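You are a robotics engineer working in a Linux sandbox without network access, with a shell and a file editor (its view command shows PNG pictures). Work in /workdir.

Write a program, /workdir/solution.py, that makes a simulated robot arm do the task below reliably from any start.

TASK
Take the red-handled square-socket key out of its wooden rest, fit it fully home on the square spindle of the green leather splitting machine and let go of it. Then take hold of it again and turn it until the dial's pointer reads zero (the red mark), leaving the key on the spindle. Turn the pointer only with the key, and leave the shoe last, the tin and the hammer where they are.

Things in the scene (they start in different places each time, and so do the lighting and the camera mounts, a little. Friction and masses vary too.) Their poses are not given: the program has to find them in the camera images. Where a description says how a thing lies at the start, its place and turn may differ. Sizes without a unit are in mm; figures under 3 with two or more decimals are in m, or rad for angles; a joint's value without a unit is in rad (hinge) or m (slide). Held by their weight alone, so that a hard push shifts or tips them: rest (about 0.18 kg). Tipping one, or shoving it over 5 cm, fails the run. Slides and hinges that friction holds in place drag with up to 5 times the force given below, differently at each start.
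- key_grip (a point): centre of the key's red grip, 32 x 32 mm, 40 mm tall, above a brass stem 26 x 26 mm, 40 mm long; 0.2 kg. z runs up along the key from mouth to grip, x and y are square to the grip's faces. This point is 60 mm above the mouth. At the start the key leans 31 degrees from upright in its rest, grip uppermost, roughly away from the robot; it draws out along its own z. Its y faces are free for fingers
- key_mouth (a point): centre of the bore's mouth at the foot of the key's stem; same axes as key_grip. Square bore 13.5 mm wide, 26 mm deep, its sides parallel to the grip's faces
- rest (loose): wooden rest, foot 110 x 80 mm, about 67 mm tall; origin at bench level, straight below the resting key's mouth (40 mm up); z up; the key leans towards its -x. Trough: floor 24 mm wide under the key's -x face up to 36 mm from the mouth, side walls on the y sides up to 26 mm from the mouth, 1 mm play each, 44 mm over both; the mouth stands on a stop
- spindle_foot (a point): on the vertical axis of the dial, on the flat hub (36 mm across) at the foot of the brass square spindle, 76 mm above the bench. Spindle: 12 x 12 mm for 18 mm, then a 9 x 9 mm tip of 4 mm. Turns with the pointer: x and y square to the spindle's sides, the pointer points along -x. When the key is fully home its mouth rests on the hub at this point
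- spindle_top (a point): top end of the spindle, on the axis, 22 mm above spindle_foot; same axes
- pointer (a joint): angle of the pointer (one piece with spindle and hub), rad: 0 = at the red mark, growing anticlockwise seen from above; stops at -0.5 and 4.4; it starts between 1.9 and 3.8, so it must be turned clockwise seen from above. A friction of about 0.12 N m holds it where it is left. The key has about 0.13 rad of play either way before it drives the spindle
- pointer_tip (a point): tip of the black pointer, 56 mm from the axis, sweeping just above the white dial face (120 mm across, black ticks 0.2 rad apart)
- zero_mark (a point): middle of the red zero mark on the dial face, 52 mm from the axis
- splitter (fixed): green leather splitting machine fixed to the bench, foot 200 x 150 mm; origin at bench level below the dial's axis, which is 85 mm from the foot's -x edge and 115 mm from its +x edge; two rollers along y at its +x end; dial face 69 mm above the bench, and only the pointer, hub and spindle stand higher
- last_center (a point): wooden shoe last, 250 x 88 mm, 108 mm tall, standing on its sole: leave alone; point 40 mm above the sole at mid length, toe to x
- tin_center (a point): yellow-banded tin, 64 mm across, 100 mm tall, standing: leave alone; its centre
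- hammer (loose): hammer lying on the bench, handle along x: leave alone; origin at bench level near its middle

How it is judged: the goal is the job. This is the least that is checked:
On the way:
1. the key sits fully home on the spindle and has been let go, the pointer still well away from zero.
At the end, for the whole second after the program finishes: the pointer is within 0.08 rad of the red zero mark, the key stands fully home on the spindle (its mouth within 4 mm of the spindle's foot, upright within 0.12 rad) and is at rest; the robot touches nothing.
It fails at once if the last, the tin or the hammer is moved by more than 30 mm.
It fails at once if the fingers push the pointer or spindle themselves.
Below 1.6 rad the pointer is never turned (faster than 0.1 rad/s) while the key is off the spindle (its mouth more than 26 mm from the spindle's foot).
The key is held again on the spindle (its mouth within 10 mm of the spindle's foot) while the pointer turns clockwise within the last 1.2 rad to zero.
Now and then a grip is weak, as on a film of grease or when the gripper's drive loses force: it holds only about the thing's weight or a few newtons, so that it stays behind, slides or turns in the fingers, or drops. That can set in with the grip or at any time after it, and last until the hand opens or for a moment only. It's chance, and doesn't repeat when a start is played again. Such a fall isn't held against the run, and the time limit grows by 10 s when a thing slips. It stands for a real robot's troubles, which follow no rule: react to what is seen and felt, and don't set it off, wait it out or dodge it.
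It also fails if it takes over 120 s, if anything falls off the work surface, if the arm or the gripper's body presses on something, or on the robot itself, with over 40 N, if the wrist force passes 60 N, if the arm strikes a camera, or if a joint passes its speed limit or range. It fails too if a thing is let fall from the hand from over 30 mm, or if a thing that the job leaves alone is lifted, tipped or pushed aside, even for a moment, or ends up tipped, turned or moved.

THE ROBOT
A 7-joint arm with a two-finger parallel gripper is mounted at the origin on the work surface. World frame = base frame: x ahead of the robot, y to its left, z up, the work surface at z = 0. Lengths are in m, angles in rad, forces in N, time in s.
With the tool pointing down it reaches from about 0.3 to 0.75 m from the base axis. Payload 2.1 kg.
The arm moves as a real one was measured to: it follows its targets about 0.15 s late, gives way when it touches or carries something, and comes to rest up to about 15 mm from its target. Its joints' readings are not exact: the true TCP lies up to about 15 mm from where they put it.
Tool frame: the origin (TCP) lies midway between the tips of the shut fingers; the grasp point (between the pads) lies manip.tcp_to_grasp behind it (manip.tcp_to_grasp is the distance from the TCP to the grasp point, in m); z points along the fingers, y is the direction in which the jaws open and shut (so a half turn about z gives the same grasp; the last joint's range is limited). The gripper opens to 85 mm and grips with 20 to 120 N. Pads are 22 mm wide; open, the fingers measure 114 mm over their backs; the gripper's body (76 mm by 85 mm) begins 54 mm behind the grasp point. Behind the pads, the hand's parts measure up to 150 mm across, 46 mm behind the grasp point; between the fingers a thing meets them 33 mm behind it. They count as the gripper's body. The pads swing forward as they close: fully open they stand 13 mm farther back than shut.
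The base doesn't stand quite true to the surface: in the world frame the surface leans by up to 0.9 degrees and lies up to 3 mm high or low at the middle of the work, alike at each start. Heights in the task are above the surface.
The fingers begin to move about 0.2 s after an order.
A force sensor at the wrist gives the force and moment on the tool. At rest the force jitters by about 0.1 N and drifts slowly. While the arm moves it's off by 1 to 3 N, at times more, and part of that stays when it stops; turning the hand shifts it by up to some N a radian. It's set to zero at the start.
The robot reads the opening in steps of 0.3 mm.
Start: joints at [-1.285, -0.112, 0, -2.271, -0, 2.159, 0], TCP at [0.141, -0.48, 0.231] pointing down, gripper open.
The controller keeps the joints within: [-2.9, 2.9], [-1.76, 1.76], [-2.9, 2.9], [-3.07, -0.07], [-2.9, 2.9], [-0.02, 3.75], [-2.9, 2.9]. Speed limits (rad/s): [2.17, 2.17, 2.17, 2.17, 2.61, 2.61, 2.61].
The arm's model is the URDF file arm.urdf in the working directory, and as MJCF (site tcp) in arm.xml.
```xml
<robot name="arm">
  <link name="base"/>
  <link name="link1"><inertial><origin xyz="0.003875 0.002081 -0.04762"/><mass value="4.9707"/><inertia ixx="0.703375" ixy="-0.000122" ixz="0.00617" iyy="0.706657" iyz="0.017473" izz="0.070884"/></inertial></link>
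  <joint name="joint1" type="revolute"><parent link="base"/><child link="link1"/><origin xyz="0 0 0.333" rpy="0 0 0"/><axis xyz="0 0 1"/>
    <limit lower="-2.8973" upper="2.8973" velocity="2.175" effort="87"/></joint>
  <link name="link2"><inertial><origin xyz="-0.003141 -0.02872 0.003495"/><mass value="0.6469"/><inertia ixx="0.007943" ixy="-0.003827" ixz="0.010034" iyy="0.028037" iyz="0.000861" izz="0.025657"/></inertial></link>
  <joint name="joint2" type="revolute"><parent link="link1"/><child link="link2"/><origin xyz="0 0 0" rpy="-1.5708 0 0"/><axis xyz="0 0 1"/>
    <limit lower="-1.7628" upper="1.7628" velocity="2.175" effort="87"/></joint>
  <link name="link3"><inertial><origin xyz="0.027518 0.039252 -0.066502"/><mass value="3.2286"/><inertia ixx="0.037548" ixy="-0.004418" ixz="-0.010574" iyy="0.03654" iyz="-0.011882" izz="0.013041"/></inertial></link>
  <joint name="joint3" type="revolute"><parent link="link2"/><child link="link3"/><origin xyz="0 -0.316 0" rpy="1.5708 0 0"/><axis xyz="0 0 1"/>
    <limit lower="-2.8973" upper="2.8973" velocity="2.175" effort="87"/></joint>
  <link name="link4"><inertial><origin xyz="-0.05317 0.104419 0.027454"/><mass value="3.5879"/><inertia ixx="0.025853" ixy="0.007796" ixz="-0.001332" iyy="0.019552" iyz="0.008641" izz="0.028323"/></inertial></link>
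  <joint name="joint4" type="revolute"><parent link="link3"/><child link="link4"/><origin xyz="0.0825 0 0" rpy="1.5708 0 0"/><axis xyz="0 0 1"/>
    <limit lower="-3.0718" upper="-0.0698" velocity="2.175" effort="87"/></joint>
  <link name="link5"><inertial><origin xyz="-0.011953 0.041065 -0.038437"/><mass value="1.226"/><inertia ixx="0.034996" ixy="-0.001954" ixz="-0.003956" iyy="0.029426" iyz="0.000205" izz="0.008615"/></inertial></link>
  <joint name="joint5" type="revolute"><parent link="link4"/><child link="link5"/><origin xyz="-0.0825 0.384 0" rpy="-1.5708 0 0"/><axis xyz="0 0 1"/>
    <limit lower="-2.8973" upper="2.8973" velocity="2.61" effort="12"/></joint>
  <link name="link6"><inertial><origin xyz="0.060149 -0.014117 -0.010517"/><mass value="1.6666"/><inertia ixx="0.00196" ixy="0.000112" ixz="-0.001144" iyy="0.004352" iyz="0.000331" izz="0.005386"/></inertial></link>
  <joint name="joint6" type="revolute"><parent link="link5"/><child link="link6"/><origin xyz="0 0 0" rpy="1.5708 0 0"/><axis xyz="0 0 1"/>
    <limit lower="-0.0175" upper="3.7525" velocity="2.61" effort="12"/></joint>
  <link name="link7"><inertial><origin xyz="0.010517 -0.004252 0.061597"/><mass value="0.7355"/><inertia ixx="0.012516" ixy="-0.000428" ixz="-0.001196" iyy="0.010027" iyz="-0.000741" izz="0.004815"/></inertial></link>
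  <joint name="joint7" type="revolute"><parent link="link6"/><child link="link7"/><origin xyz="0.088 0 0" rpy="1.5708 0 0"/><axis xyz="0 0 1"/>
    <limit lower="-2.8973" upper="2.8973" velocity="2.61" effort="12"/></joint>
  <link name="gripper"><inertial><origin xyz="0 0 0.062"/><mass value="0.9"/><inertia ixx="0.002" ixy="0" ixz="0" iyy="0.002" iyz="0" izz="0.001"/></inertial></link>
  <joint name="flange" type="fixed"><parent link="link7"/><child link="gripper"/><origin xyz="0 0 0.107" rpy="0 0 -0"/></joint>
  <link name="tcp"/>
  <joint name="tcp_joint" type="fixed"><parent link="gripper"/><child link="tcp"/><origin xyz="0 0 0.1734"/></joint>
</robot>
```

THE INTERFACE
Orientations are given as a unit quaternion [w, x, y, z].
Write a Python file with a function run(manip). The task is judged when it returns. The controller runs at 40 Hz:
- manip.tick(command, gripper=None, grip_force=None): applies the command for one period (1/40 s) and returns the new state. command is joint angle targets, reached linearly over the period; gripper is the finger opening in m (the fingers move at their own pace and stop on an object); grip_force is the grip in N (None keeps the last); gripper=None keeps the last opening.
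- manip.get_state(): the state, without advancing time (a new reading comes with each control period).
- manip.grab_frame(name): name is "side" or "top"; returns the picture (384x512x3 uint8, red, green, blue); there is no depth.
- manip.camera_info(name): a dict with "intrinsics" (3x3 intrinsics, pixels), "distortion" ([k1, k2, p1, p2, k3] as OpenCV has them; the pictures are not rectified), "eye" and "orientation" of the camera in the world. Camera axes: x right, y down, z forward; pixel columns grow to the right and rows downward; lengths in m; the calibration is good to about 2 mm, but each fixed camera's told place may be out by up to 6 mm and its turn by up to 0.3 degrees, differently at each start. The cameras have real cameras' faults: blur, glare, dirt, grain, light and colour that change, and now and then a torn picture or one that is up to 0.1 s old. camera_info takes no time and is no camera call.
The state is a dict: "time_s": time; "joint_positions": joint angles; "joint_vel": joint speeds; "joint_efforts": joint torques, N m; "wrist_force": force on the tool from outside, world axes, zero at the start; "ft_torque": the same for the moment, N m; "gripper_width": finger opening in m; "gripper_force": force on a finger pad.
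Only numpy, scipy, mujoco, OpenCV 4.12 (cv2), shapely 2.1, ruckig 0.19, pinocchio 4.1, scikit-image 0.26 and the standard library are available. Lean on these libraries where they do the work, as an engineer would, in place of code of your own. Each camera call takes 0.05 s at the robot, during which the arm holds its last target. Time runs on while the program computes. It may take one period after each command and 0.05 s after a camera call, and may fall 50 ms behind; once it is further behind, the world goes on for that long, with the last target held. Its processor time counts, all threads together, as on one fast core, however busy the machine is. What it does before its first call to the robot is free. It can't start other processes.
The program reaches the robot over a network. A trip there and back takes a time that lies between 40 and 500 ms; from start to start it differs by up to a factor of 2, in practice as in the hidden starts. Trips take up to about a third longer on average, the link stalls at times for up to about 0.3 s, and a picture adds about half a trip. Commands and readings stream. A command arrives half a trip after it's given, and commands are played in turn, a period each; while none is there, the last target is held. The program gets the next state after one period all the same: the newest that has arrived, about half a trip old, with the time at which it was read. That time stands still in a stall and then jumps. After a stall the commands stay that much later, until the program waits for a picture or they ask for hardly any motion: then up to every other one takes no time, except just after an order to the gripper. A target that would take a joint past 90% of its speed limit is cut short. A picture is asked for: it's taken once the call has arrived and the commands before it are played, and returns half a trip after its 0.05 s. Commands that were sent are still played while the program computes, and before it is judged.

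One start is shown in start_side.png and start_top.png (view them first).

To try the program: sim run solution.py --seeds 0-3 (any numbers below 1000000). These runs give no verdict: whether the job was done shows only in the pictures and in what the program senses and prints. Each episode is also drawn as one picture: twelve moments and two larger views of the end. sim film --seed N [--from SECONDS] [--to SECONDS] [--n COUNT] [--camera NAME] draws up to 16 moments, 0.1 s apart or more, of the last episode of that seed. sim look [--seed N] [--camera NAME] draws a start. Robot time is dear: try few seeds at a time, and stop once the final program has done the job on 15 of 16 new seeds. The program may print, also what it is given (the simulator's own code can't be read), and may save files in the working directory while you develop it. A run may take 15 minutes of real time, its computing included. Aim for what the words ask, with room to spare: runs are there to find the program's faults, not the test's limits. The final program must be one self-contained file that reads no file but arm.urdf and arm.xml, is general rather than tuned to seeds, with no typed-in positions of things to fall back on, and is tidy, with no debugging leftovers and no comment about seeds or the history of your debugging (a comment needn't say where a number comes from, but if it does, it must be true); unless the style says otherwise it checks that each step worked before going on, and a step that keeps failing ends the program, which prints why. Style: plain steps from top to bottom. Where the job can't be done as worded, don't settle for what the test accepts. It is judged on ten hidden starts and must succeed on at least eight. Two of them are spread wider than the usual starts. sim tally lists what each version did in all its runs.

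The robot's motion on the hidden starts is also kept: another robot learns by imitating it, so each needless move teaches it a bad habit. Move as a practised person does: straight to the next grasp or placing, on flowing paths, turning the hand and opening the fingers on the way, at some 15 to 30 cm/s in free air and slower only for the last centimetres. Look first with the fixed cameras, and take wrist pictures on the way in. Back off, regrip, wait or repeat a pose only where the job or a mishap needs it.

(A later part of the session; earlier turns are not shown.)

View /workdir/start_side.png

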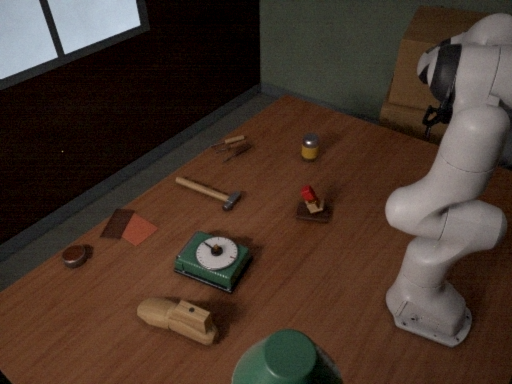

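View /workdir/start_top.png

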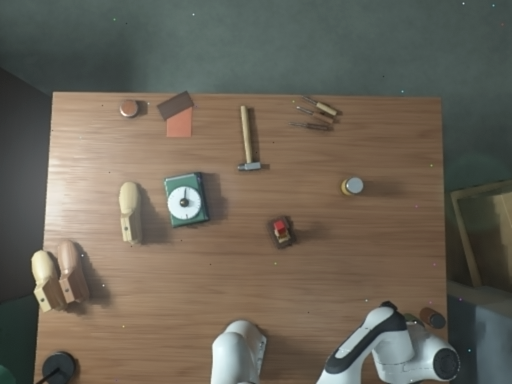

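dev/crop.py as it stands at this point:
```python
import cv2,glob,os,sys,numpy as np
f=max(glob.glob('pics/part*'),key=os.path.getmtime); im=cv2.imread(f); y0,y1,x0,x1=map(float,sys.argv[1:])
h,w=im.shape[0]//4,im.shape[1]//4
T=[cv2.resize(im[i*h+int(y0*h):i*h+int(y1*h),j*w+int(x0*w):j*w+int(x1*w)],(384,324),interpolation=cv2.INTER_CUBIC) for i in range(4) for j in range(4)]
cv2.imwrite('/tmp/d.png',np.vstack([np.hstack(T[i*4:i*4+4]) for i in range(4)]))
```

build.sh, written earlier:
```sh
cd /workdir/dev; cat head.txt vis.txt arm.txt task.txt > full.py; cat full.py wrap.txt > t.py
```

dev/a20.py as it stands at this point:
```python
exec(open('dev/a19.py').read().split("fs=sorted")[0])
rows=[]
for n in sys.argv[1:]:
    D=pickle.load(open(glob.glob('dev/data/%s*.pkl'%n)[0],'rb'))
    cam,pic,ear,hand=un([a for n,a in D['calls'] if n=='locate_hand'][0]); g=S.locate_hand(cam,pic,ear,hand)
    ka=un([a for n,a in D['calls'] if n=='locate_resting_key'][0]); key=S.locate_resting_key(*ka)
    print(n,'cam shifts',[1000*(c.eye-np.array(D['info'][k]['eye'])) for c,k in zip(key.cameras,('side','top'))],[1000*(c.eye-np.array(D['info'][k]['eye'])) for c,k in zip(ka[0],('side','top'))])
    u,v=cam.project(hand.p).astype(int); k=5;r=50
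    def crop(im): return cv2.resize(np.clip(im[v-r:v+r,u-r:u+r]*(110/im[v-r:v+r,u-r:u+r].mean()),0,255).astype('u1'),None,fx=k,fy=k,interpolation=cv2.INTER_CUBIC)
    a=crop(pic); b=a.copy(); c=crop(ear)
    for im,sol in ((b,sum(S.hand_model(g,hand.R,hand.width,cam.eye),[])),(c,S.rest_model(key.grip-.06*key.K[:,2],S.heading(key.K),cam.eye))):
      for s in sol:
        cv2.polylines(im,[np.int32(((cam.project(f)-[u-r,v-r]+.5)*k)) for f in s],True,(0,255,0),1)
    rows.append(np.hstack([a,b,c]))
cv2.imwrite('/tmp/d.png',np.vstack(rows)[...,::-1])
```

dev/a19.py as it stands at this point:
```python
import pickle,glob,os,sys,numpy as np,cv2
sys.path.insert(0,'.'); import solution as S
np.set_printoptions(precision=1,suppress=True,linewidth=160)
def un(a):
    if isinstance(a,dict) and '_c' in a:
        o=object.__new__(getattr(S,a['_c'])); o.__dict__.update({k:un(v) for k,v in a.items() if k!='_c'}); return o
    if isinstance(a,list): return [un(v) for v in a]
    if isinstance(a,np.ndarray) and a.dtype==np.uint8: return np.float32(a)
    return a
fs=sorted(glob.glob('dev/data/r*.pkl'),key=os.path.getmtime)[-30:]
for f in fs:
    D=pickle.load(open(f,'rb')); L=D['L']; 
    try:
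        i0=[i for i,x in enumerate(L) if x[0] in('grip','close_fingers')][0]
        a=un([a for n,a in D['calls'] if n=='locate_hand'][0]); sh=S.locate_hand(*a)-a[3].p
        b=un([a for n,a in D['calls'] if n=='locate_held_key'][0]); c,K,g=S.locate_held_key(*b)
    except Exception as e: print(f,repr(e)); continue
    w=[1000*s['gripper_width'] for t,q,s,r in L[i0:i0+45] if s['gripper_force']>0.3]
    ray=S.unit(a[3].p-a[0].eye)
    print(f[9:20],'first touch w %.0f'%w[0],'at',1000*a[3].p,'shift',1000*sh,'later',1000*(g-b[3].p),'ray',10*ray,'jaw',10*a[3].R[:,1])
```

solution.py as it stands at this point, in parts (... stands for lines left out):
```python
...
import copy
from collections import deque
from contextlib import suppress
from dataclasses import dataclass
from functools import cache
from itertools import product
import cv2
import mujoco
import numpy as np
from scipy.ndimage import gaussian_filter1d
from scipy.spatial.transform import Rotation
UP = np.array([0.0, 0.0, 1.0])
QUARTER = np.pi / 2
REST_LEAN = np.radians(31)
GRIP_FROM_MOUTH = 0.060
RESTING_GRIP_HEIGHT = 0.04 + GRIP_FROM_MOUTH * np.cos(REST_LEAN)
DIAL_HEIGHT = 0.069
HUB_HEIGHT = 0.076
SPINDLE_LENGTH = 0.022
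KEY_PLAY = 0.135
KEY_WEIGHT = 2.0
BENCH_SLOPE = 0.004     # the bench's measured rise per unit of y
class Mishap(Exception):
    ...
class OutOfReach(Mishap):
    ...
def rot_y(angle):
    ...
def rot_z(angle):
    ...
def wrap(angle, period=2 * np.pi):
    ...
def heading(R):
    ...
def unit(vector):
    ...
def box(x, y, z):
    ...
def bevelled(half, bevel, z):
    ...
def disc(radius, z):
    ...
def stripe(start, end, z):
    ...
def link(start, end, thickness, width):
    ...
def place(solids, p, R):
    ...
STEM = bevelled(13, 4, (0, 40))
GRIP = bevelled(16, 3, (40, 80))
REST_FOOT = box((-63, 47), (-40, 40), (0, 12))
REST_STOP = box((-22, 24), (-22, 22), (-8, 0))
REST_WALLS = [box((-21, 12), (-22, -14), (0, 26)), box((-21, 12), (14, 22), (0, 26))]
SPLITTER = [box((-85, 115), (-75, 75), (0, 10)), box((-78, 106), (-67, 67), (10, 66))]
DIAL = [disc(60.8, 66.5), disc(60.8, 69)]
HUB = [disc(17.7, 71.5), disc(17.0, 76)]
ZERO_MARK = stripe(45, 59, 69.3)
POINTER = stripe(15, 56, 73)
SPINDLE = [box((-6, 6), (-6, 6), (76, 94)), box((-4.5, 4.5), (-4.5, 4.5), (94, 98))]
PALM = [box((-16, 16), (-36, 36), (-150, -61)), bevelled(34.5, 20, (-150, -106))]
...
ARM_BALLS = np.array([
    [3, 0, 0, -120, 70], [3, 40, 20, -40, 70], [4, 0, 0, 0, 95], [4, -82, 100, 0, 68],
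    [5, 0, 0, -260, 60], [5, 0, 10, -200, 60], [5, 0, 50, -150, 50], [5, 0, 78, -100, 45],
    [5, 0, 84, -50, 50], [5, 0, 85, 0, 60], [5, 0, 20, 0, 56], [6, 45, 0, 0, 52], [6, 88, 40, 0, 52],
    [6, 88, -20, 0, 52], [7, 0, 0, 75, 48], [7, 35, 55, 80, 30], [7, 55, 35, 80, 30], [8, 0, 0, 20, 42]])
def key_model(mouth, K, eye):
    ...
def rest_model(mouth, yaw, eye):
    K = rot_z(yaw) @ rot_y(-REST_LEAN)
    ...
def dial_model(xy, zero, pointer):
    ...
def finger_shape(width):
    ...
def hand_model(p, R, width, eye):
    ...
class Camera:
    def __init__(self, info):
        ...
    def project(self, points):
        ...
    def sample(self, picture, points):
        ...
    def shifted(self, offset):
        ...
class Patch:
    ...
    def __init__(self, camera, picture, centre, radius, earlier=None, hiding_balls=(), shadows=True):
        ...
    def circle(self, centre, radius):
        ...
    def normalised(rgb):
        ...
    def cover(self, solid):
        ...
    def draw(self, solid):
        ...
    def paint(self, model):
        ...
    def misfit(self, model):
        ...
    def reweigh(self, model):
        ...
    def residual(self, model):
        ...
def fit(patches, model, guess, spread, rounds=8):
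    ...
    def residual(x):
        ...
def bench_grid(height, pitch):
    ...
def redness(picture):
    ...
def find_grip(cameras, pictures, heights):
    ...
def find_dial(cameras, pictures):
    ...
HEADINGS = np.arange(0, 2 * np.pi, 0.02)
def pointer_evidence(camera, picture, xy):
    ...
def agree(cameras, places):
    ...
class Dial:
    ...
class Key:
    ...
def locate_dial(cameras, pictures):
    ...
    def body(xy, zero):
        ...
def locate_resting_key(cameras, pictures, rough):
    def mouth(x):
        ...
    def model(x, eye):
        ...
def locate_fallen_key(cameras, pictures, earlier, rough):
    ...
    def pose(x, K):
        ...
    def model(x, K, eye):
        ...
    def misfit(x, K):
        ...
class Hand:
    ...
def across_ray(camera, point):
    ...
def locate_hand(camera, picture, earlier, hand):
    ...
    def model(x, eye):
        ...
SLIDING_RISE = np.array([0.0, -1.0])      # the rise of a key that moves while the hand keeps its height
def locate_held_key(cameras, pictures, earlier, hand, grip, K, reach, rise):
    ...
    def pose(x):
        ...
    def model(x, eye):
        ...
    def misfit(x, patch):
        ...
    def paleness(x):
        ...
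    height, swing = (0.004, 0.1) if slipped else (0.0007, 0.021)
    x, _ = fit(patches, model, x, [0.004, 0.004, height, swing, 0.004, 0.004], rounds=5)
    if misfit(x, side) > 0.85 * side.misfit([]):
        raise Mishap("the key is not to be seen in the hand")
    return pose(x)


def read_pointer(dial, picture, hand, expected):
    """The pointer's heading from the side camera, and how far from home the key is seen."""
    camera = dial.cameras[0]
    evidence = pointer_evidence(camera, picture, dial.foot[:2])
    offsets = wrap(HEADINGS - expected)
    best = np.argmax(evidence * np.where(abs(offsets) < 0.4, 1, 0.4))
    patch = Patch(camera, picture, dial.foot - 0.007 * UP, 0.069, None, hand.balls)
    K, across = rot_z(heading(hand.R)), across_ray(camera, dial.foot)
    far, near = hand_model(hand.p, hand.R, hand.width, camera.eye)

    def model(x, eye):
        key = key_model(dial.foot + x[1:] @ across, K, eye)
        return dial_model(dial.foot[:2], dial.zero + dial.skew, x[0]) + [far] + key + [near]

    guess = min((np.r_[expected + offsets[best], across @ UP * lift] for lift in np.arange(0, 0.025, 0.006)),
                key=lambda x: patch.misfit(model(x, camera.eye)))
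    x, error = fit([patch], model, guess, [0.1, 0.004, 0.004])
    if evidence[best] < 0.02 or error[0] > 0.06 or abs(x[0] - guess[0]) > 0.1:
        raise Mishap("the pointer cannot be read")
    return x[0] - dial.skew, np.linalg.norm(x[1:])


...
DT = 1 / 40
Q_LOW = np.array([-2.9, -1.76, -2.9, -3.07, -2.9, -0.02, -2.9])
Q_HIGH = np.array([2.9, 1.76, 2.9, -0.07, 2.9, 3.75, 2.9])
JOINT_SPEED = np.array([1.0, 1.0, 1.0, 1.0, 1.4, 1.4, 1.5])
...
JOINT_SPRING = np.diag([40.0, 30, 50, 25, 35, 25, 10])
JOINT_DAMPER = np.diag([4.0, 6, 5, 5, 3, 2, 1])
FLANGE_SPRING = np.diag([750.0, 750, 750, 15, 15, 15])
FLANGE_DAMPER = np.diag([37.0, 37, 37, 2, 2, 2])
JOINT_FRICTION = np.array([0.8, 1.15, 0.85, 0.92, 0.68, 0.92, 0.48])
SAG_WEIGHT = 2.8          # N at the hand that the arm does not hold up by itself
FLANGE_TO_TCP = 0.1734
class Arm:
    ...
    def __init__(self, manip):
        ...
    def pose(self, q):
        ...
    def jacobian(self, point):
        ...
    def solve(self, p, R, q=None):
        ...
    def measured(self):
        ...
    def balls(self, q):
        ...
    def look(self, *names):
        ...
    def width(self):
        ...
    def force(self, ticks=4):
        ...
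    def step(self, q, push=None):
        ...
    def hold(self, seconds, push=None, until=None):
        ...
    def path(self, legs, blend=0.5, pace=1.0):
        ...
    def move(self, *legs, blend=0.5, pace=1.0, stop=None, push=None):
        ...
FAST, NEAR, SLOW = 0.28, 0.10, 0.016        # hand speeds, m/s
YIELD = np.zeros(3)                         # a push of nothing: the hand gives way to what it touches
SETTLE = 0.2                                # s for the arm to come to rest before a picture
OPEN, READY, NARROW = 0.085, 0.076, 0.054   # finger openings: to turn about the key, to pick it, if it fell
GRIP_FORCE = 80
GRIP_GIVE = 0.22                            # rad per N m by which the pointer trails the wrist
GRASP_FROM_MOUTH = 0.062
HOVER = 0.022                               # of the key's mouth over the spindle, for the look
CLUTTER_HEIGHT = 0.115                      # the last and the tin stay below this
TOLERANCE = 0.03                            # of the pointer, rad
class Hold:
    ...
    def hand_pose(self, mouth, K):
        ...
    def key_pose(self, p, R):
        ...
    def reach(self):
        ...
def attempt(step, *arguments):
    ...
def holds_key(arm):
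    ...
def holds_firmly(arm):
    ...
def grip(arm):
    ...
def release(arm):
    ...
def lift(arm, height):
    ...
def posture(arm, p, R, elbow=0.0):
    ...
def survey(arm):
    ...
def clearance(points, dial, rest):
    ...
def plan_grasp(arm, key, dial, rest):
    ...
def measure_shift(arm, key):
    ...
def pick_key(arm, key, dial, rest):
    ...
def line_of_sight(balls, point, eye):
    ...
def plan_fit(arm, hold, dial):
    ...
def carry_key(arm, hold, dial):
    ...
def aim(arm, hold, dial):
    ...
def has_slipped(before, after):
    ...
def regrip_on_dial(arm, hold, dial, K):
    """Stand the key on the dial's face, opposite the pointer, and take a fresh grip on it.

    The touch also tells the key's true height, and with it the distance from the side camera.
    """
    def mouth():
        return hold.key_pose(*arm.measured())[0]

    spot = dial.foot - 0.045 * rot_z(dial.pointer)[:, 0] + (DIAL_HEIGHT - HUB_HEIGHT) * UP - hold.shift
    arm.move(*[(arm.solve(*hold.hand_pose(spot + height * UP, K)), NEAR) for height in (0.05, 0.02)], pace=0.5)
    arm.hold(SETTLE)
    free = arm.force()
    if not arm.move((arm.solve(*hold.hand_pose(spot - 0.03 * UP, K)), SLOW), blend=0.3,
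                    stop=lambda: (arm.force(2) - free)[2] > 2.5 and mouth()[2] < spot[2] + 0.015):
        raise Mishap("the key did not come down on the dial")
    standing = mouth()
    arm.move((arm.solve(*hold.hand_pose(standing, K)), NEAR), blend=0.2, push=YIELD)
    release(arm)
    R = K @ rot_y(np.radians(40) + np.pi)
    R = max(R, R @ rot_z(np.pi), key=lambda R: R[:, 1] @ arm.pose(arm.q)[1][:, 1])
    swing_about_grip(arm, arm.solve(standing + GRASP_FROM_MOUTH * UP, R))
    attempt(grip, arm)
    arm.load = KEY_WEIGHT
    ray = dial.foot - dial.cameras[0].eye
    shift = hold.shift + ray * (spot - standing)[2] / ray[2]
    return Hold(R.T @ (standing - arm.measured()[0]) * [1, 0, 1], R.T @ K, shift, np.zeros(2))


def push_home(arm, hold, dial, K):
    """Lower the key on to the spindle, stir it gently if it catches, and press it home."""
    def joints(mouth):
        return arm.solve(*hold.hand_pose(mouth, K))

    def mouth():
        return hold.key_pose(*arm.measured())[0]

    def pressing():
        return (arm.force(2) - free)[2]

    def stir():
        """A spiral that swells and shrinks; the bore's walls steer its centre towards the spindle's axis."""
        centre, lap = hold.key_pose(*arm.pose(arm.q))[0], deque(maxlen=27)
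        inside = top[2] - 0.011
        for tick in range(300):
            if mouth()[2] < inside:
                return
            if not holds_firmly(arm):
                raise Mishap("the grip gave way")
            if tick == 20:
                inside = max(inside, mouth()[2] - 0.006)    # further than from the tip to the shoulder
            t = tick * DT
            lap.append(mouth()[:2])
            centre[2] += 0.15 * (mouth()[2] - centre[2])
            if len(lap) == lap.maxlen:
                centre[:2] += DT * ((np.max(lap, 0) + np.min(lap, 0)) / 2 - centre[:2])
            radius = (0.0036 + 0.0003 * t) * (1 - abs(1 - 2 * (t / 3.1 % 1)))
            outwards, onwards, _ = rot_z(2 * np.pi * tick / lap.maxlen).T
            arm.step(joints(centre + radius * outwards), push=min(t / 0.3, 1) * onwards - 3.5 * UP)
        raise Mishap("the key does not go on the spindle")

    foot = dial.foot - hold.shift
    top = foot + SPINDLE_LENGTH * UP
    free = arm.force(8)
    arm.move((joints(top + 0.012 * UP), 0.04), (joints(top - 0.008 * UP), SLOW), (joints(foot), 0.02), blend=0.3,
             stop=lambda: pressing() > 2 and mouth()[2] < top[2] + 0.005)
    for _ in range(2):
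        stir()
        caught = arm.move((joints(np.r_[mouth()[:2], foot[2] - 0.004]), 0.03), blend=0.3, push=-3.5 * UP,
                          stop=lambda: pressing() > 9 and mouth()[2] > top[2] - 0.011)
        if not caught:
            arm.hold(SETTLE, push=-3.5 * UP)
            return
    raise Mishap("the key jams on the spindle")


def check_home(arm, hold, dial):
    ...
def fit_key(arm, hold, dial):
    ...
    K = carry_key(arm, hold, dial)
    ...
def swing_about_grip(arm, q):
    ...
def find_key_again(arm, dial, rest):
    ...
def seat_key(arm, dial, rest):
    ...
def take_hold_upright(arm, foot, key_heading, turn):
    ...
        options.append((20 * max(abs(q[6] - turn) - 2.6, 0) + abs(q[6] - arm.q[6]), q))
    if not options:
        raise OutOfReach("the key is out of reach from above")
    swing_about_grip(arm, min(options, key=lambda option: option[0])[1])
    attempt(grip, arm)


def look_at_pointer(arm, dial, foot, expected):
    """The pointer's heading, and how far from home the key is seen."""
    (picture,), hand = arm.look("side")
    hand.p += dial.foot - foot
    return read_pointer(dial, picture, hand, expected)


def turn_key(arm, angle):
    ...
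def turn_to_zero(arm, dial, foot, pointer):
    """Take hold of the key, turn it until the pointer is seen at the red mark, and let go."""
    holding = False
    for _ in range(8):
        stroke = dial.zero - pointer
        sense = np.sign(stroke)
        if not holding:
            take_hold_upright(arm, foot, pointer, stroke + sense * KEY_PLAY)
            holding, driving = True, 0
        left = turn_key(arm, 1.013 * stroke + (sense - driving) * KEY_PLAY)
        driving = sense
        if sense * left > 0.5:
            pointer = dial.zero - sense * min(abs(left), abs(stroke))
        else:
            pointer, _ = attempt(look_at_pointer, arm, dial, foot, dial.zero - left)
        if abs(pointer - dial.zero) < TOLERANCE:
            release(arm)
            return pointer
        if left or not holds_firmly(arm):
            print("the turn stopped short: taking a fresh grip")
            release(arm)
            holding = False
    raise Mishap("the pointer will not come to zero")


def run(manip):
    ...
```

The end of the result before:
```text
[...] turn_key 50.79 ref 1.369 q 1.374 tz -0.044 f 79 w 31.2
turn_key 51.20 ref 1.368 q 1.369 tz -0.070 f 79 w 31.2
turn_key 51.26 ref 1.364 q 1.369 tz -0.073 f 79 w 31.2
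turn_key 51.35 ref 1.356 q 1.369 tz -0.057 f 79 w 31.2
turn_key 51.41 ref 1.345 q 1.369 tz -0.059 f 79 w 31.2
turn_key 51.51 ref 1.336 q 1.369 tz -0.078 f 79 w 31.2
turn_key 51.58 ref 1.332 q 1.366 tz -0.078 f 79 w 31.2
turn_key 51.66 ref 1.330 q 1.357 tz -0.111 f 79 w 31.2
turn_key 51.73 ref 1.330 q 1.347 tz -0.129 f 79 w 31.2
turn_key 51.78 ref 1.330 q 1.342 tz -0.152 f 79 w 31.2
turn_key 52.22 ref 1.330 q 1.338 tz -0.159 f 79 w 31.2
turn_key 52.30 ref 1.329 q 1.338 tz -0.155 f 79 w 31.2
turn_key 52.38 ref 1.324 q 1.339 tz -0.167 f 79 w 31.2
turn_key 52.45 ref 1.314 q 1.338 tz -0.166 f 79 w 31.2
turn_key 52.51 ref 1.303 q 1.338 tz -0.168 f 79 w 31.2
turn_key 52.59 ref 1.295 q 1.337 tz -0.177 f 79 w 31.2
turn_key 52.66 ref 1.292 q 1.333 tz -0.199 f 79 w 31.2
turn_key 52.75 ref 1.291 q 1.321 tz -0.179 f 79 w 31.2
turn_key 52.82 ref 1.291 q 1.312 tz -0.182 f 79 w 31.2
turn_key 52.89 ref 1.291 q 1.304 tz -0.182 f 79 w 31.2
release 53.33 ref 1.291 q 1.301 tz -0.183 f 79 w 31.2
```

```bash
cd /workdir && python - <<'E'
def edit(f,*pairs):
    s=open(f).read()
    for a,b in pairs:
        assert s.count(a)==1,a; s=s.replace(a,b)
    open(f,'w').write(s)
edit('dev/task.txt',
("stop=lambda: pressing() > 2 and mouth()[2] < top[2] + 0.005)","stop=lambda: pressing() > (2 if mouth()[2] < top[2] + 0.005 else 6))"),
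("stop=lambda: (arm.force(2) - free)[2] > 2.5 and mouth()[2] < spot[2] + 0.015):","stop=lambda: (arm.force(2) - free)[2] > (2.5 if mouth()[2] < spot[2] + 0.015 else 6)):"),
("""            holding, driving = True, 0
        left = turn_key(arm, 1.013 * stroke + (sense - driving) * KEY_PLAY)
""","""            holding, driving, unloaded = True, 0, arm.state["ft_torque"][2]
        # To change direction, both the key's play and the grip's wind-up have to be taken up.
        slack = KEY_PLAY + 0.75 * GRIP_GIVE * abs(arm.state["ft_torque"][2] - unloaded)
        left = turn_key(arm, 1.013 * stroke + (sense - driving) * slack)
"""))
E
sh dev/build.sh; awk 'length>120{print FILENAME": "FNR}' solution.py; md5sum solution.py; sim run solution.py --seeds 300-303 | grep -v printed
```

```text
1c3934dfe00bc2e369474cd13817385b  solution.py
seed 300: ran (37.13 s, 1.51 s of it while the program computed)
  peaks (forces smoothed over 0.04 s; joint_speed as a share of its limit): {'wrist_N': 12.41, 'joint_speed': 0.51}
    the key does not sit right in the fingers: taking a fresh grip
    Done: the key is on the spindle and the pointer reads +0.021 rad.
seed 301: ran (26.4 s, 0.87 s of it while the program computed)
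  peaks (forces smoothed over 0.04 s; joint_speed as a share of its limit): {'wrist_N': 12.53, 'joint_speed': 0.61}
    Done: the key is on the spindle and the pointer reads +0.002 rad.
seed 302: ran (25.91 s, 0.92 s of it while the program computed)
  peaks (forces smoothed over 0.04 s; joint_speed as a share of its limit): {'wrist_N': 8.08, 'joint_speed': 0.61}
    Done: the key is on the spindle and the pointer reads +0.003 rad.
seed 303: ran (25.67 s, 1.12 s of it while the program computed)
  peaks (forces smoothed over 0.04 s; joint_speed as a share of its limit): {'wrist_N': 7.19, 'joint_speed': 0.61}
    Done: the key is on the spindle and the pointer reads -0.013 rad.
seed 300 drawn, picture: /workdir/pics/film_106_300.png
seed 301 drawn, picture: /workdir/pics/film_106_301.png
seed 302 drawn, picture: /workdir/pics/film_106_302.png
seed 303 drawn, picture: /workdir/pics/film_106_303.png
4 run
```

```bash
cd /workdir && sim film --seed 300 --from 6 --to 22 --n 16 --camera side
```

View /workdir/pics/film_106_300.png

```text
picture: /workdir/pics/part_3_300.png
```

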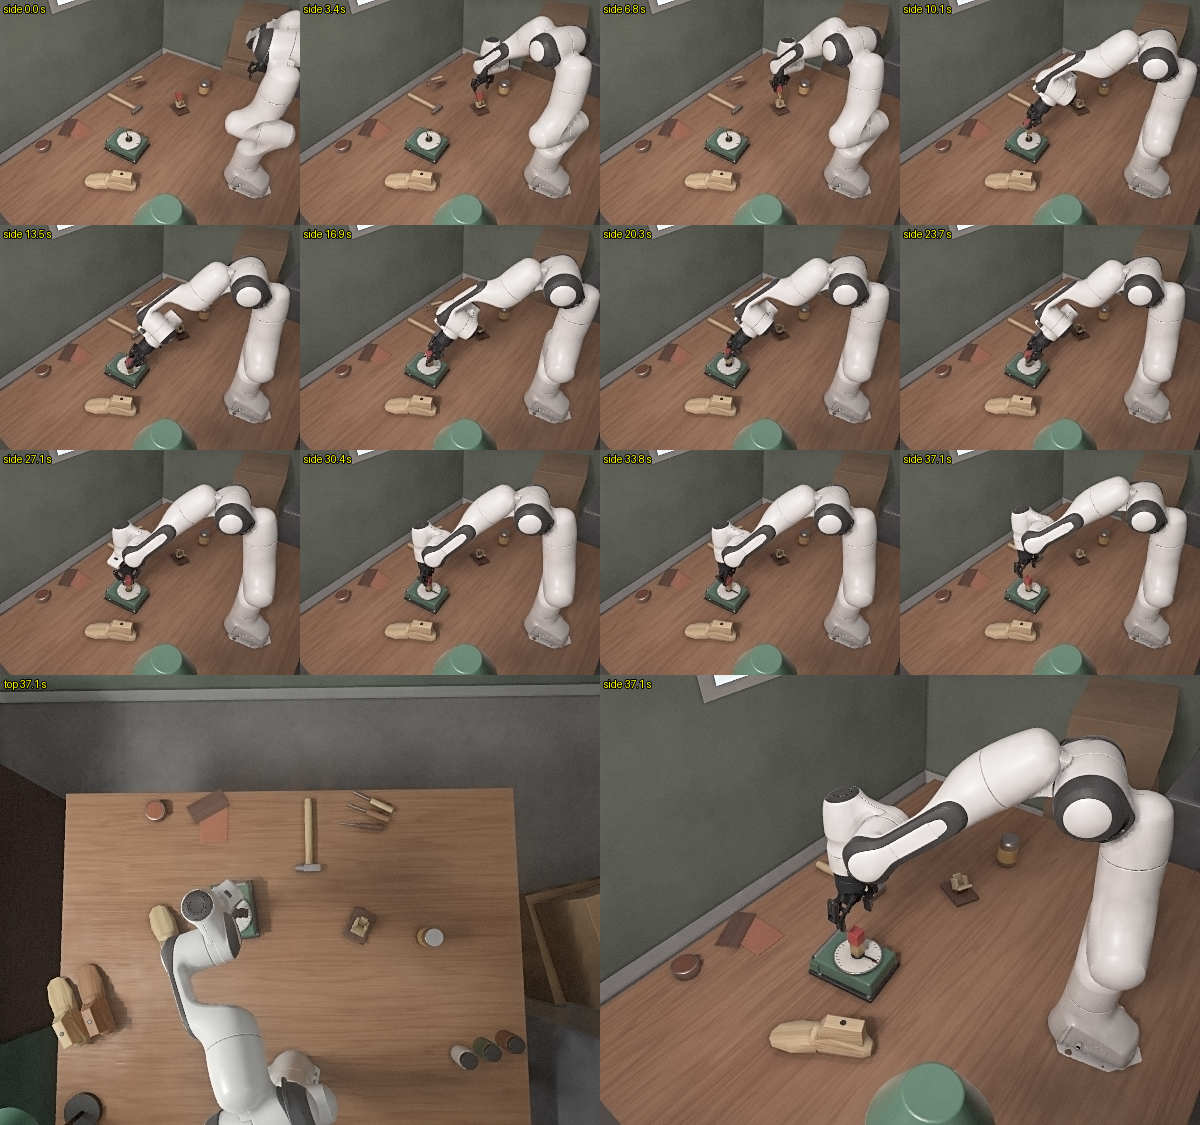

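```bash
cd /workdir && python dev/crop.py .38 .74 .33 .65; sim run dev/t.py --seeds 300 | grep -v -e ' dial ' -e ' rest ' -e printed
```

View /tmp/d.png

```text
seed 300: ran (31.47 s, 1.12 s of it while the program computed)
  peaks (forces smoothed over 0.04 s; joint_speed as a share of its limit): {'wrist_N': 7.87, 'joint_speed': 0.51}
    r2673659917
    3.9 hand [0.0046, -0.0066] 0.0503 0.2678
    5.6 plan [0.2872, 0.0295, 0.0, -2.4235, 1.3342, 2.7232, -1.8509]
    9.7 slip? [0.0, 0.0, 0.0, -0.0, 0.0, 0.0] 1.0 0.3941
    9.8 held [-0.0002, -0.0064, 0.0002, -0.0552, 0.0013, 0.0034] [0.0233, 0.0317] 0.0967 [1653.0, 328.0]
    11.5 touch [0.0002, 0.0018, -0.0005] [-0.4517, -0.7292, 2.1547]
    13.2 in 1.7 [0.001, -0.0025, -0.0073]
    14.8 slip? [0.0, 0.0, 0.0, -0.0, 0.0, 0.0] 1.0 0.5075
    14.8 held [0.0012, -0.001, 0.0009, 0.0031, -0.0006, -0.0023] [0.0178] 0.0936 [1653.0]
    14.8 truth [0.0009, -0.0028, -0.0009] [-0.0093, -0.0019, 0.0005] [0.0008, 0.0, 0.0063] -0.0003 0.0018 [-0.0026, -0.0018, 1.0] [-3.4582, -2.0762, 4.4257]
    20.9 turn -2.3757 0.0
    21.4 pointer -0.0492 [0.003, 0.0041] exp 0.0 -0.0456 0.0033 0.2751 0.0369
    22.4 turn 0.0626 0.0
    22.9 pointer 0.075 [0.002, 0.0026] exp 0.0 0.0744 0.004 0.229 0.0459
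    23.8 turn -0.0617 0.0
    24.3 pointer 0.0788 [0.0065, 0.0072] exp 0.0 0.0744 0.0033 0.2386 0.0333
    25.1 turn -0.0655 0.0
    25.5 pointer 0.018 [0.0068, 0.0078] exp 0.0 0.0344 0.0036 0.2513 0.0337
    27.4 pointer 0.022 [0.0001, 0.001] exp 0.0046 0.0344 0.0038 0.2499 0.0442
    Done: the key is on the spindle and the pointer reads +0.009 rad.
    30.1 AUDIT [0.02, 0.028]
    end 30.1
seed 300 drawn, picture: /workdir/pics/film_107_300.png
1 run
```

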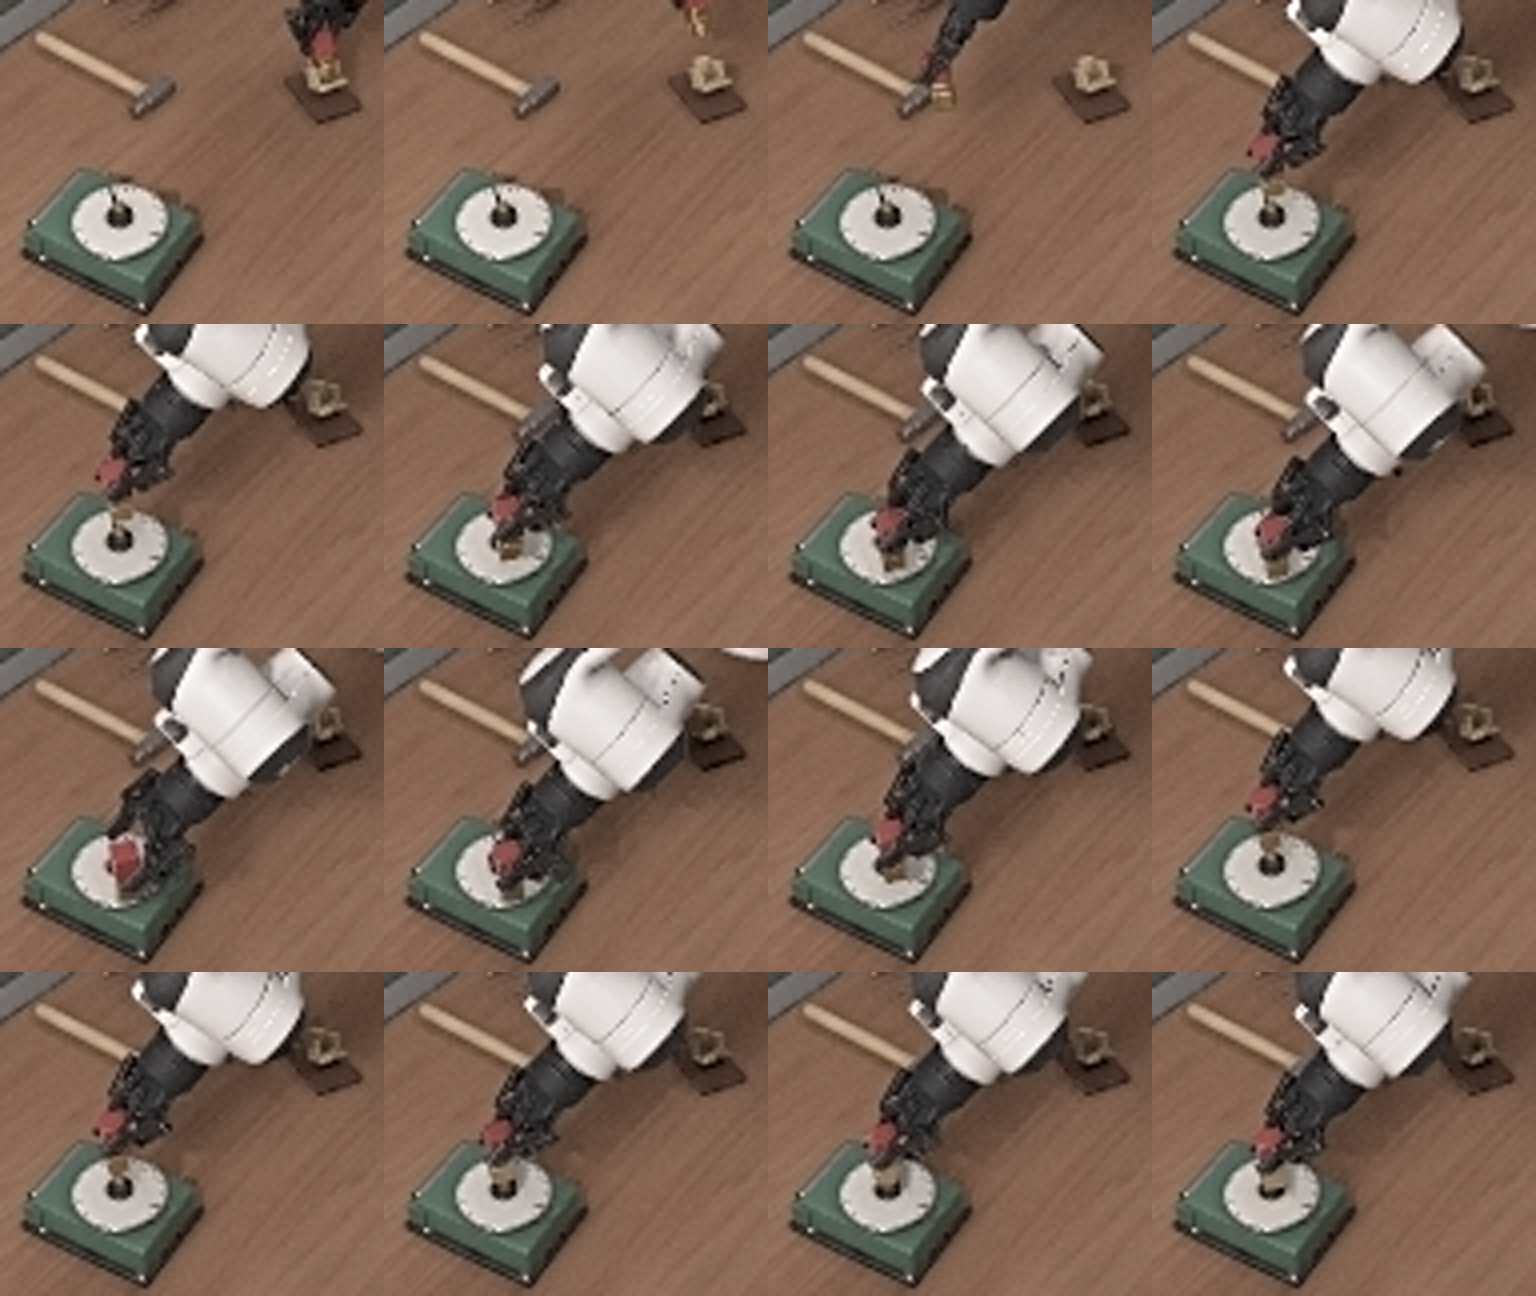

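```bash
cd /workdir && python - <<'E'
import pickle,numpy as np
D=pickle.load(open('dev/data/r2673659917.pkl','rb')); L=D['L']
for t,q,s,r in L[::3]:
    if 17.2<s['time_s']<26: print(t,'%.2f ref %.3f q %.3f tz %.3f f %.0f w %.1f'%(s['time_s'],r[6],s['joint_positions'][6],s['ft_torque'][2],s['gripper_force'],1e3*s['gripper_width']),np.round(s['wrist_force'],1),np.round(s['ft_torque'][:2],2))
E
cat > dev/a30.py <<'E'
exec(open('dev/a19.py').read().split("fs=sorted")[0])
for f in sorted(glob.glob('dev/data/r*.pkl'),key=os.path.getmtime)[-30:]:
    D=pickle.load(open(f,'rb')); L=D['L']
    try:
        A=[un(a) for n,a in D['calls'] if n=='read_pointer'][0]; p=S.read_pointer(*A)[0]-A[0].zero
    except Exception as e: continue
    T=[p_[3] for p_ in D['PI'] if p_[0]=='look_at_pointer'][0]
    tk=[x for x in L if x[0]=='turn_key' and x[2]['time_s']<T['time_s']]
    q0=tk[0][2]['joint_positions'][6]; q1=T['joint_positions'][6]; st=A[0].pointer-A[0].zero
    tz=np.array([x[2]['ft_torque'][2] for x in tk]); F=np.array([x[2]['wrist_force'] for x in tk])
    print(f[9:19],'stroke %.2f wrist-pointer %.3f end %.3f tz0 %.3f tzend %.3f tzpic %.3f minf %.0f Fxy %.1f'%(st,q1-q0-(st-p),p,tz[0],tz[-25:-10].mean(),T['ft_torque'][2],min(x[2]['gripper_force'] for x in tk),np.linalg.norm(F[-10:,:2].mean(0))))
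E
OMP_NUM_THREADS=1 python dev/a30.py
```

```text
swing_about_grip 17.23 ref -2.184 q -2.221 tz -0.006 f 0 w 85.1 [-0.6  0.9 -0.7] [-0.4  -0.23]
swing_about_grip 17.29 ref -2.183 q -2.213 tz 0.004 f 0 w 85.1 [ 0.8  0.1 -0.1] [-0.32 -0.22]
swing_about_grip 17.38 ref -2.182 q -2.202 tz 0.011 f 0 w 85.1 [ 0.6 -0.2  0. ] [-0.2  -0.21]
grip 17.46 ref -2.182 q -2.191 tz 0.013 f 0 w 85.1 [ 0.4  0.7 -0.4] [-0.08 -0.19]
grip 17.52 ref -2.182 q -2.186 tz -0.002 f 0 w 85.1 [-0.6  0.5 -0.7] [-0.03 -0.19]
grip 17.59 ref -2.182 q -2.184 tz -0.003 f 0 w 85.1 [-0.4  0.9  0.6] [-0.02 -0.19]
grip 17.68 ref -2.182 q -2.183 tz -0.010 f 0 w 85.1 [-0.1  0.2  0.4] [-0.02 -0.21]
grip 17.74 ref -2.182 q -2.183 tz -0.003 f 0 w 85.1 [-0.2 -0.   0.2] [-0.05 -0.21]
grip 17.78 ref -2.182 q -2.183 tz -0.001 f 0 w 85.1 [-0.1  0.   0.3] [-0.03 -0.2 ]
grip 17.90 ref -2.182 q -2.183 tz -0.005 f 0 w 78.2 [-0.2  0.3  0.2] [-0.03 -0.2 ]
grip 17.97 ref -2.182 q -2.183 tz -0.006 f 0 w 69.3 [-0.1  0.   0.2] [-0.03 -0.19]
grip 18.01 ref -2.182 q -2.183 tz -0.011 f 0 w 63.5 [-0.2 -0.   0.3] [-0.03 -0.19]
grip 18.12 ref -2.182 q -2.183 tz 0.001 f 0 w 47.2 [-0.2 -0.1  0.2] [-0.03 -0.19]
grip 18.20 ref -2.182 q -2.183 tz -0.008 f 1 w 34.3 [-0.3  0.3  0.4] [ 0.12 -0.21]
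turn_key 18.26 ref -2.179 q -2.182 tz 0.017 f 79 w 31.2 [ 0.   0.4 -1.1] [-0.05 -0.22]
turn_key 18.35 ref -2.165 q -2.182 tz 0.002 f 79 w 31.2 [ 0.1  0.  -0.8] [-0.05 -0.25]
turn_key 18.41 ref -2.139 q -2.182 tz -0.013 f 79 w 31.2 [-0.5 -0.2  0.9] [-0.02 -0.17]
turn_key 18.49 ref -2.090 q -2.182 tz 0.004 f 79 w 31.2 [-0.5 -0.2  0.8] [-0.03 -0.19]
turn_key 18.57 ref -2.014 q -2.179 tz 0.020 f 79 w 31.2 [-0.4  0.   2.7] [ 0.06 -0.13]
turn_key 18.64 ref -1.920 q -2.166 tz 0.014 f 79 w 31.2 [-0.5  0.4  2.6] [ 0.1  -0.13]
turn_key 18.73 ref -1.820 q -2.137 tz 0.021 f 79 w 31.2 [-0.1  1.   2.6] [ 0.12 -0.12]
turn_key 18.80 ref -1.721 q -2.092 tz 0.041 f 79 w 31.2 [-0.1  1.   2.9] [ 0.32 -0.11]
turn_key 18.88 ref -1.622 q -2.021 tz 0.081 f 79 w 31.2 [0.6 1.5 1.5] [ 0.29 -0.54]
turn_key 18.94 ref -1.517 q -1.941 tz 0.237 f 79 w 31.2 [0.5 1.4 1. ] [ 0.37 -0.33]
turn_key 19.02 ref -1.412 q -1.832 tz 0.220 f 79 w 31.2 [-0.1  0.5  1.6] [ 0.42 -0.38]
turn_key 19.09 ref -1.309 q -1.747 tz 0.223 f 79 w 31.2 [-0.3  0.5  0.7] [ 0.46 -0.38]
turn_key 19.15 ref -1.207 q -1.672 tz 0.236 f 79 w 31.2 [-0.1  0.9  1. ] [ 0.49 -0.37]
turn_key 19.23 ref -1.106 q -1.570 tz 0.234 f 79 w 31.2 [1.1 1.1 2. ] [ 0.41 -0.4 ]
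turn_key 19.32 ref -1.006 q -1.468 tz 0.245 f 79 w 31.2 [0.1 1.3 2. ] [ 0.51 -0.42]
turn_key 19.38 ref -0.907 q -1.381 tz 0.224 f 79 w 31.2 [0.1 1.7 1.1] [ 0.51 -0.44]
turn_key 19.47 ref -0.808 q -1.271 tz 0.229 f 79 w 31.2 [0.3 1.8 0.9] [ 0.52 -0.44]
turn_key 19.55 ref -0.710 q -1.160 tz 0.223 f 79 w 31.2 [0.8 1.9 1.9] [ 0.51 -0.45]
turn_key 19.61 ref -0.613 q -1.082 tz 0.239 f 79 w 31.2 [0.1 2.7 0.9] [ 0.5  -0.49]
turn_key 19.69 ref -0.516 q -0.971 tz 0.234 f 79 w 31.2 [1.7 2.4 1. ] [ 0.49 -0.51]
turn_key 19.77 ref -0.419 q -0.861 tz 0.240 f 79 w 31.2 [1.  0.5 1.8] [ 0.44 -0.53]
turn_key 19.86 ref -0.322 q -0.753 tz 0.234 f 79 w 31.2 [-0.8  0.9 -0.1] [ 0.37 -0.58]
turn_key 19.93 ref -0.225 q -0.666 tz 0.224 f 79 w 31.2 [0.5 0.7 0.9] [ 0.33 -0.61]
turn_key 20.01 ref -0.129 q -0.558 tz 0.231 f 79 w 31.2 [1.2 0.8 0.8] [ 0.33 -0.62]
turn_key 20.05 ref -0.032 q -0.504 tz 0.242 f 79 w 31.2 [2.5 0.9 0.7] [ 0.33 -0.61]
turn_key 20.15 ref 0.064 q -0.375 tz 0.229 f 79 w 31.2 [0.6 1.1 0.4] [ 0.34 -0.63]
turn_key 20.19 ref 0.160 q -0.321 tz 0.228 f 79 w 31.2 [0.8 0.8 0.6] [ 0.31 -0.65]
turn_key 20.29 ref 0.256 q -0.192 tz 0.254 f 79 w 31.2 [ 0.1  1.  -0.4] [ 0.31 -0.66]
turn_key 20.33 ref 0.344 q -0.139 tz 0.229 f 79 w 31.2 [0.4 2.  0.9] [ 0.31 -0.65]
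turn_key 20.43 ref 0.412 q -0.010 tz 0.246 f 79 w 31.2 [0.2 1.4 1.6] [ 0.32 -0.66]
turn_key 20.52 ref 0.453 q 0.107 tz 0.236 f 79 w 31.2 [2.  0.6 0.5] [ 0.32 -0.68]
turn_key 20.60 ref 0.470 q 0.203 tz 0.230 f 79 w 31.2 [ 2.7 -0.1  0.5] [ 0.31 -0.7 ]
turn_key 20.68 ref 0.473 q 0.298 tz 0.227 f 79 w 31.2 [ 1.   0.5 -0.2] [ 0.3  -0.71]
turn_key 20.74 ref 0.473 q 0.372 tz 0.209 f 79 w 31.2 [ 1.3  0.7 -0.1] [ 0.29 -0.69]
turn_key 20.82 ref 0.473 q 0.439 tz 0.201 f 79 w 31.2 [1.3 0.2 0.7] [ 0.34 -0.68]
turn_key 20.90 ref 0.473 q 0.467 tz 0.195 f 79 w 31.2 [1.4 0.6 0.3] [ 0.31 -0.67]
turn_key 21.43 ref 0.472 q 0.473 tz 0.201 f 79 w 31.2 [1.6 0.9 0.5] [ 0.39 -0.66]
turn_key 21.51 ref 0.465 q 0.473 tz 0.203 f 79 w 31.2 [1.7 0.9 0.6] [ 0.39 -0.66]
turn_key 21.58 ref 0.440 q 0.473 tz 0.193 f 79 w 31.2 [1.7 0.9 0.5] [ 0.4  -0.67]
turn_key 21.66 ref 0.387 q 0.473 tz 0.207 f 79 w 31.2 [1.7 0.9 0.6] [ 0.4  -0.65]
turn_key 21.73 ref 0.310 q 0.473 tz 0.211 f 79 w 31.2 [1.7 0.9 0.5] [ 0.41 -0.65]
turn_key 21.82 ref 0.217 q 0.470 tz 0.106 f 79 w 31.2 [1.6 0.8 0.8] [ 0.32 -0.61]
turn_key 21.88 ref 0.123 q 0.453 tz 0.064 f 79 w 31.2 [1.1 0.8 1.4] [ 0.25 -0.41]
turn_key 21.96 ref 0.043 q 0.420 tz -0.023 f 79 w 31.2 [0.7 0.9 3. ] [ 0.22 -0.28]
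turn_key 22.03 ref -0.013 q 0.358 tz -0.024 f 79 w 31.2 [1.1 0.3 3.2] [-0.04 -0.27]
turn_key 22.10 ref -0.040 q 0.281 tz -0.020 f 79 w 31.2 [1.9 0.7 2.2] [ 0.01 -0.28]
turn_key 22.18 ref -0.052 q 0.173 tz -0.031 f 79 w 31.2 [0.3 2.1 1.6] [ 0.26 -0.14]
turn_key 22.24 ref -0.054 q 0.100 tz -0.184 f 79 w 31.2 [0.5 0.5 1.4] [0.15 0.02]
turn_key 22.32 ref -0.054 q 0.019 tz -0.238 f 79 w 31.2 [-1.1  1.4  2. ] [0.39 0.24]
turn_key 22.40 ref -0.054 q -0.026 tz -0.217 f 79 w 31.2 [-1.6  1.7  2.2] [0.35 0.3 ]
turn_key 22.93 ref -0.054 q -0.047 tz -0.240 f 79 w 31.2 [-1.4  1.1  2.1] [0.32 0.33]
turn_key 23.01 ref -0.051 q -0.047 tz -0.250 f 79 w 31.2 [-1.5  1.   2.1] [0.3  0.32]
turn_key 23.08 ref -0.034 q -0.047 tz -0.236 f 79 w 31.2 [-1.4  1.1  2.3] [0.31 0.33]
turn_key 23.16 ref 0.010 q -0.047 tz -0.235 f 79 w 31.2 [-1.6  1.2  2.1] [0.32 0.32]
turn_key 23.23 ref 0.080 q -0.047 tz -0.243 f 79 w 31.2 [-1.4  1.   2.2] [0.31 0.33]
turn_key 23.29 ref 0.161 q -0.047 tz -0.237 f 79 w 31.2 [-1.4  1.   2.1] [0.3  0.33]
turn_key 23.38 ref 0.232 q -0.034 tz -0.070 f 79 w 31.2 [-1.3  0.5  2.6] [0.34 0.27]
turn_key 23.46 ref 0.282 q 0.009 tz 0.008 f 79 w 31.2 [0.  0.7 2.2] [0.15 0.1 ]
turn_key 23.53 ref 0.307 q 0.080 tz 0.012 f 79 w 31.2 [0.5 0.3 1.8] [0.15 0.06]
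turn_key 23.60 ref 0.317 q 0.157 tz -0.011 f 79 w 31.2 [ 0.7 -0.1  2.3] [0.17 0.06]
turn_key 23.68 ref 0.318 q 0.242 tz -0.027 f 79 w 31.2 [-0.4  0.8  2.4] [ 0.18 -0.01]
turn_key 23.75 ref 0.318 q 0.289 tz 0.029 f 79 w 31.2 [-0.2  0.8  2. ] [ 0.24 -0.15]
turn_key 23.83 ref 0.318 q 0.316 tz 0.137 f 79 w 31.2 [0.4 0.2 1.4] [ 0.25 -0.2 ]
turn_key 24.37 ref 0.319 q 0.320 tz 0.185 f 79 w 31.2 [0.5 0.5 1.7] [ 0.21 -0.23]
turn_key 24.45 ref 0.324 q 0.320 tz 0.186 f 79 w 31.2 [0.4 0.4 1.6] [ 0.21 -0.23]
turn_key 24.50 ref 0.339 q 0.320 tz 0.179 f 79 w 31.2 [0.4 0.6 1.7] [ 0.22 -0.24]
turn_key 24.61 ref 0.358 q 0.320 tz 0.184 f 79 w 31.2 [0.5 0.7 1.5] [ 0.22 -0.24]
turn_key 24.69 ref 0.375 q 0.320 tz 0.177 f 79 w 31.2 [0.5 0.6 1.5] [ 0.21 -0.24]
turn_key 24.75 ref 0.384 q 0.322 tz 0.196 f 79 w 31.2 [0.7 0.8 1.5] [ 0.2  -0.23]
turn_key 24.83 ref 0.386 q 0.334 tz 0.236 f 79 w 31.2 [1.1 0.6 1.4] [ 0.17 -0.27]
turn_key 24.91 ref 0.387 q 0.353 tz 0.216 f 79 w 31.2 [1.3 0.5 2.1] [ 0.15 -0.27]
turn_key 24.98 ref 0.387 q 0.370 tz 0.208 f 79 w 31.2 [0.8 0.8 0.6] [ 0.16 -0.3 ]
turn_key 25.06 ref 0.387 q 0.380 tz 0.207 f 79 w 31.2 [0.8 0.5 1.4] [ 0.16 -0.3 ]
release 25.60 ref 0.387 q 0.383 tz 0.216 f 79 w 31.2 [0.7 0.4 1.6] [ 0.18 -0.3 ]
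release 25.69 ref 0.387 q 0.383 tz 0.209 f 79 w 31.2 [0.7 0.3 1.7] [ 0.18 -0.31]
release 25.77 ref 0.387 q 0.383 tz 0.219 f 79 w 31.2 [0.8 0.4 1.6] [ 0.17 -0.3 ]
release 25.84 ref 0.387 q 0.383 tz 0.222 f 79 w 31.2 [0.8 0.3 1.4] [ 0.19 -0.29]
release 25.92 ref 0.387 q 0.383 tz 0.220 f 79 w 31.2 [0.4 0.2 0.3] [ 0.13 -0.22]
release 25.99 ref 0.387 q 0.383 tz 0.011 f 0 w 33.5 [-0.6 -0.2 -0.3] [-0.04  0.15]
Traceback (most recent call last):
  File "/workdir/dev/a30.py", line 9, in <module>
    q0=tk[0][2]['joint_positions'][6]; q1=T['joint_positions'][6]; st=A[0].pointer-A[0].zero
       ~~^^^
IndexError: list index out of range
```

```bash
cd /workdir && sed -i 's/^    q0=tk/    if len(tk)<40: continue\n    q0=tk/' dev/a30.py && python - <<'E'
s=open('dev/a30.py').read()
s=s.replace("    print(f[9:19]","    i0=[i for i,x in enumerate(L) if x[0]=='turn_key'][0]; pre=[x for x in L[:i0] if x[0]!='grip'][-1][2]['ft_torque'][2]; tz[0]=L[i0-1][2]['ft_torque'][2]; load=tz[-25:-10].mean()-pre\n    print('pre %.3f resid %.3f'%(pre,(q1-q0-(st-p))-.135-.22*load),f[9:19]")
open('dev/a30.py','w').write(s)
E
OMP_NUM_THREADS=1 python dev/a30.py
```

```text
pre 0.004 resid 0.012 r968530449 stroke 2.51 wrist-pointer 0.253 end -0.002 tz0 0.006 tzend 0.486 tzpic 0.464 minf 79 Fxy 4.3
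pre -0.010 resid 0.025 r968539070 stroke 2.29 wrist-pointer 0.277 end 0.020 tz0 -0.006 tzend 0.520 tzpic 0.486 minf 79 Fxy 10.0
pre -0.017 resid 0.198 r968423714 stroke 2.00 wrist-pointer 0.441 end 0.235 tz0 0.167 tzend 0.471 tzpic 0.451 minf 17 Fxy 2.2
pre -0.025 resid 0.009 r968209102 stroke 2.74 wrist-pointer 0.254 end 0.001 tz0 -0.003 tzend 0.477 tzpic 0.432 minf 82 Fxy 2.5
pre 0.015 resid 0.047 r102216093 stroke 3.37 wrist-pointer 0.304 end 0.053 tz0 0.139 tzend 0.569 tzpic 0.513 minf 75 Fxy 9.5
pre 0.021 resid 0.082 r101940836 stroke 1.92 wrist-pointer 0.282 end 0.081 tz0 0.078 tzend 0.315 tzpic 0.280 minf 5 Fxy 1.7
pre 0.028 resid 0.043 r155599285 stroke 2.71 wrist-pointer 0.207 end 0.013 tz0 0.013 tzend 0.161 tzpic 0.129 minf 79 Fxy 5.4
pre 0.015 resid 0.081 r155616680 stroke 2.25 wrist-pointer 0.321 end 0.067 tz0 -0.008 tzend 0.493 tzpic 0.446 minf 24 Fxy 13.0
pre 0.005 resid 0.027 r223492843 stroke 2.53 wrist-pointer 0.211 end 0.023 tz0 0.101 tzend 0.227 tzpic 0.211 minf 80 Fxy 5.5
pre 0.016 resid 0.017 r231906213 stroke 2.61 wrist-pointer 0.220 end -0.005 tz0 0.063 tzend 0.327 tzpic 0.286 minf 79 Fxy 5.5
pre 0.012 resid 0.018 r236210166 stroke 2.28 wrist-pointer 0.222 end -0.012 tz0 0.018 tzend 0.327 tzpic 0.303 minf 79 Fxy 2.5
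pre 0.012 resid 0.020 r243150311 stroke 3.60 wrist-pointer 0.203 end -0.036 tz0 -0.015 tzend 0.232 tzpic 0.192 minf 79 Fxy 3.8
pre 0.011 resid 0.031 r267365991 stroke 2.38 wrist-pointer 0.216 end -0.063 tz0 -0.283 tzend 0.239 tzpic 0.207 minf 79 Fxy 1.3
```

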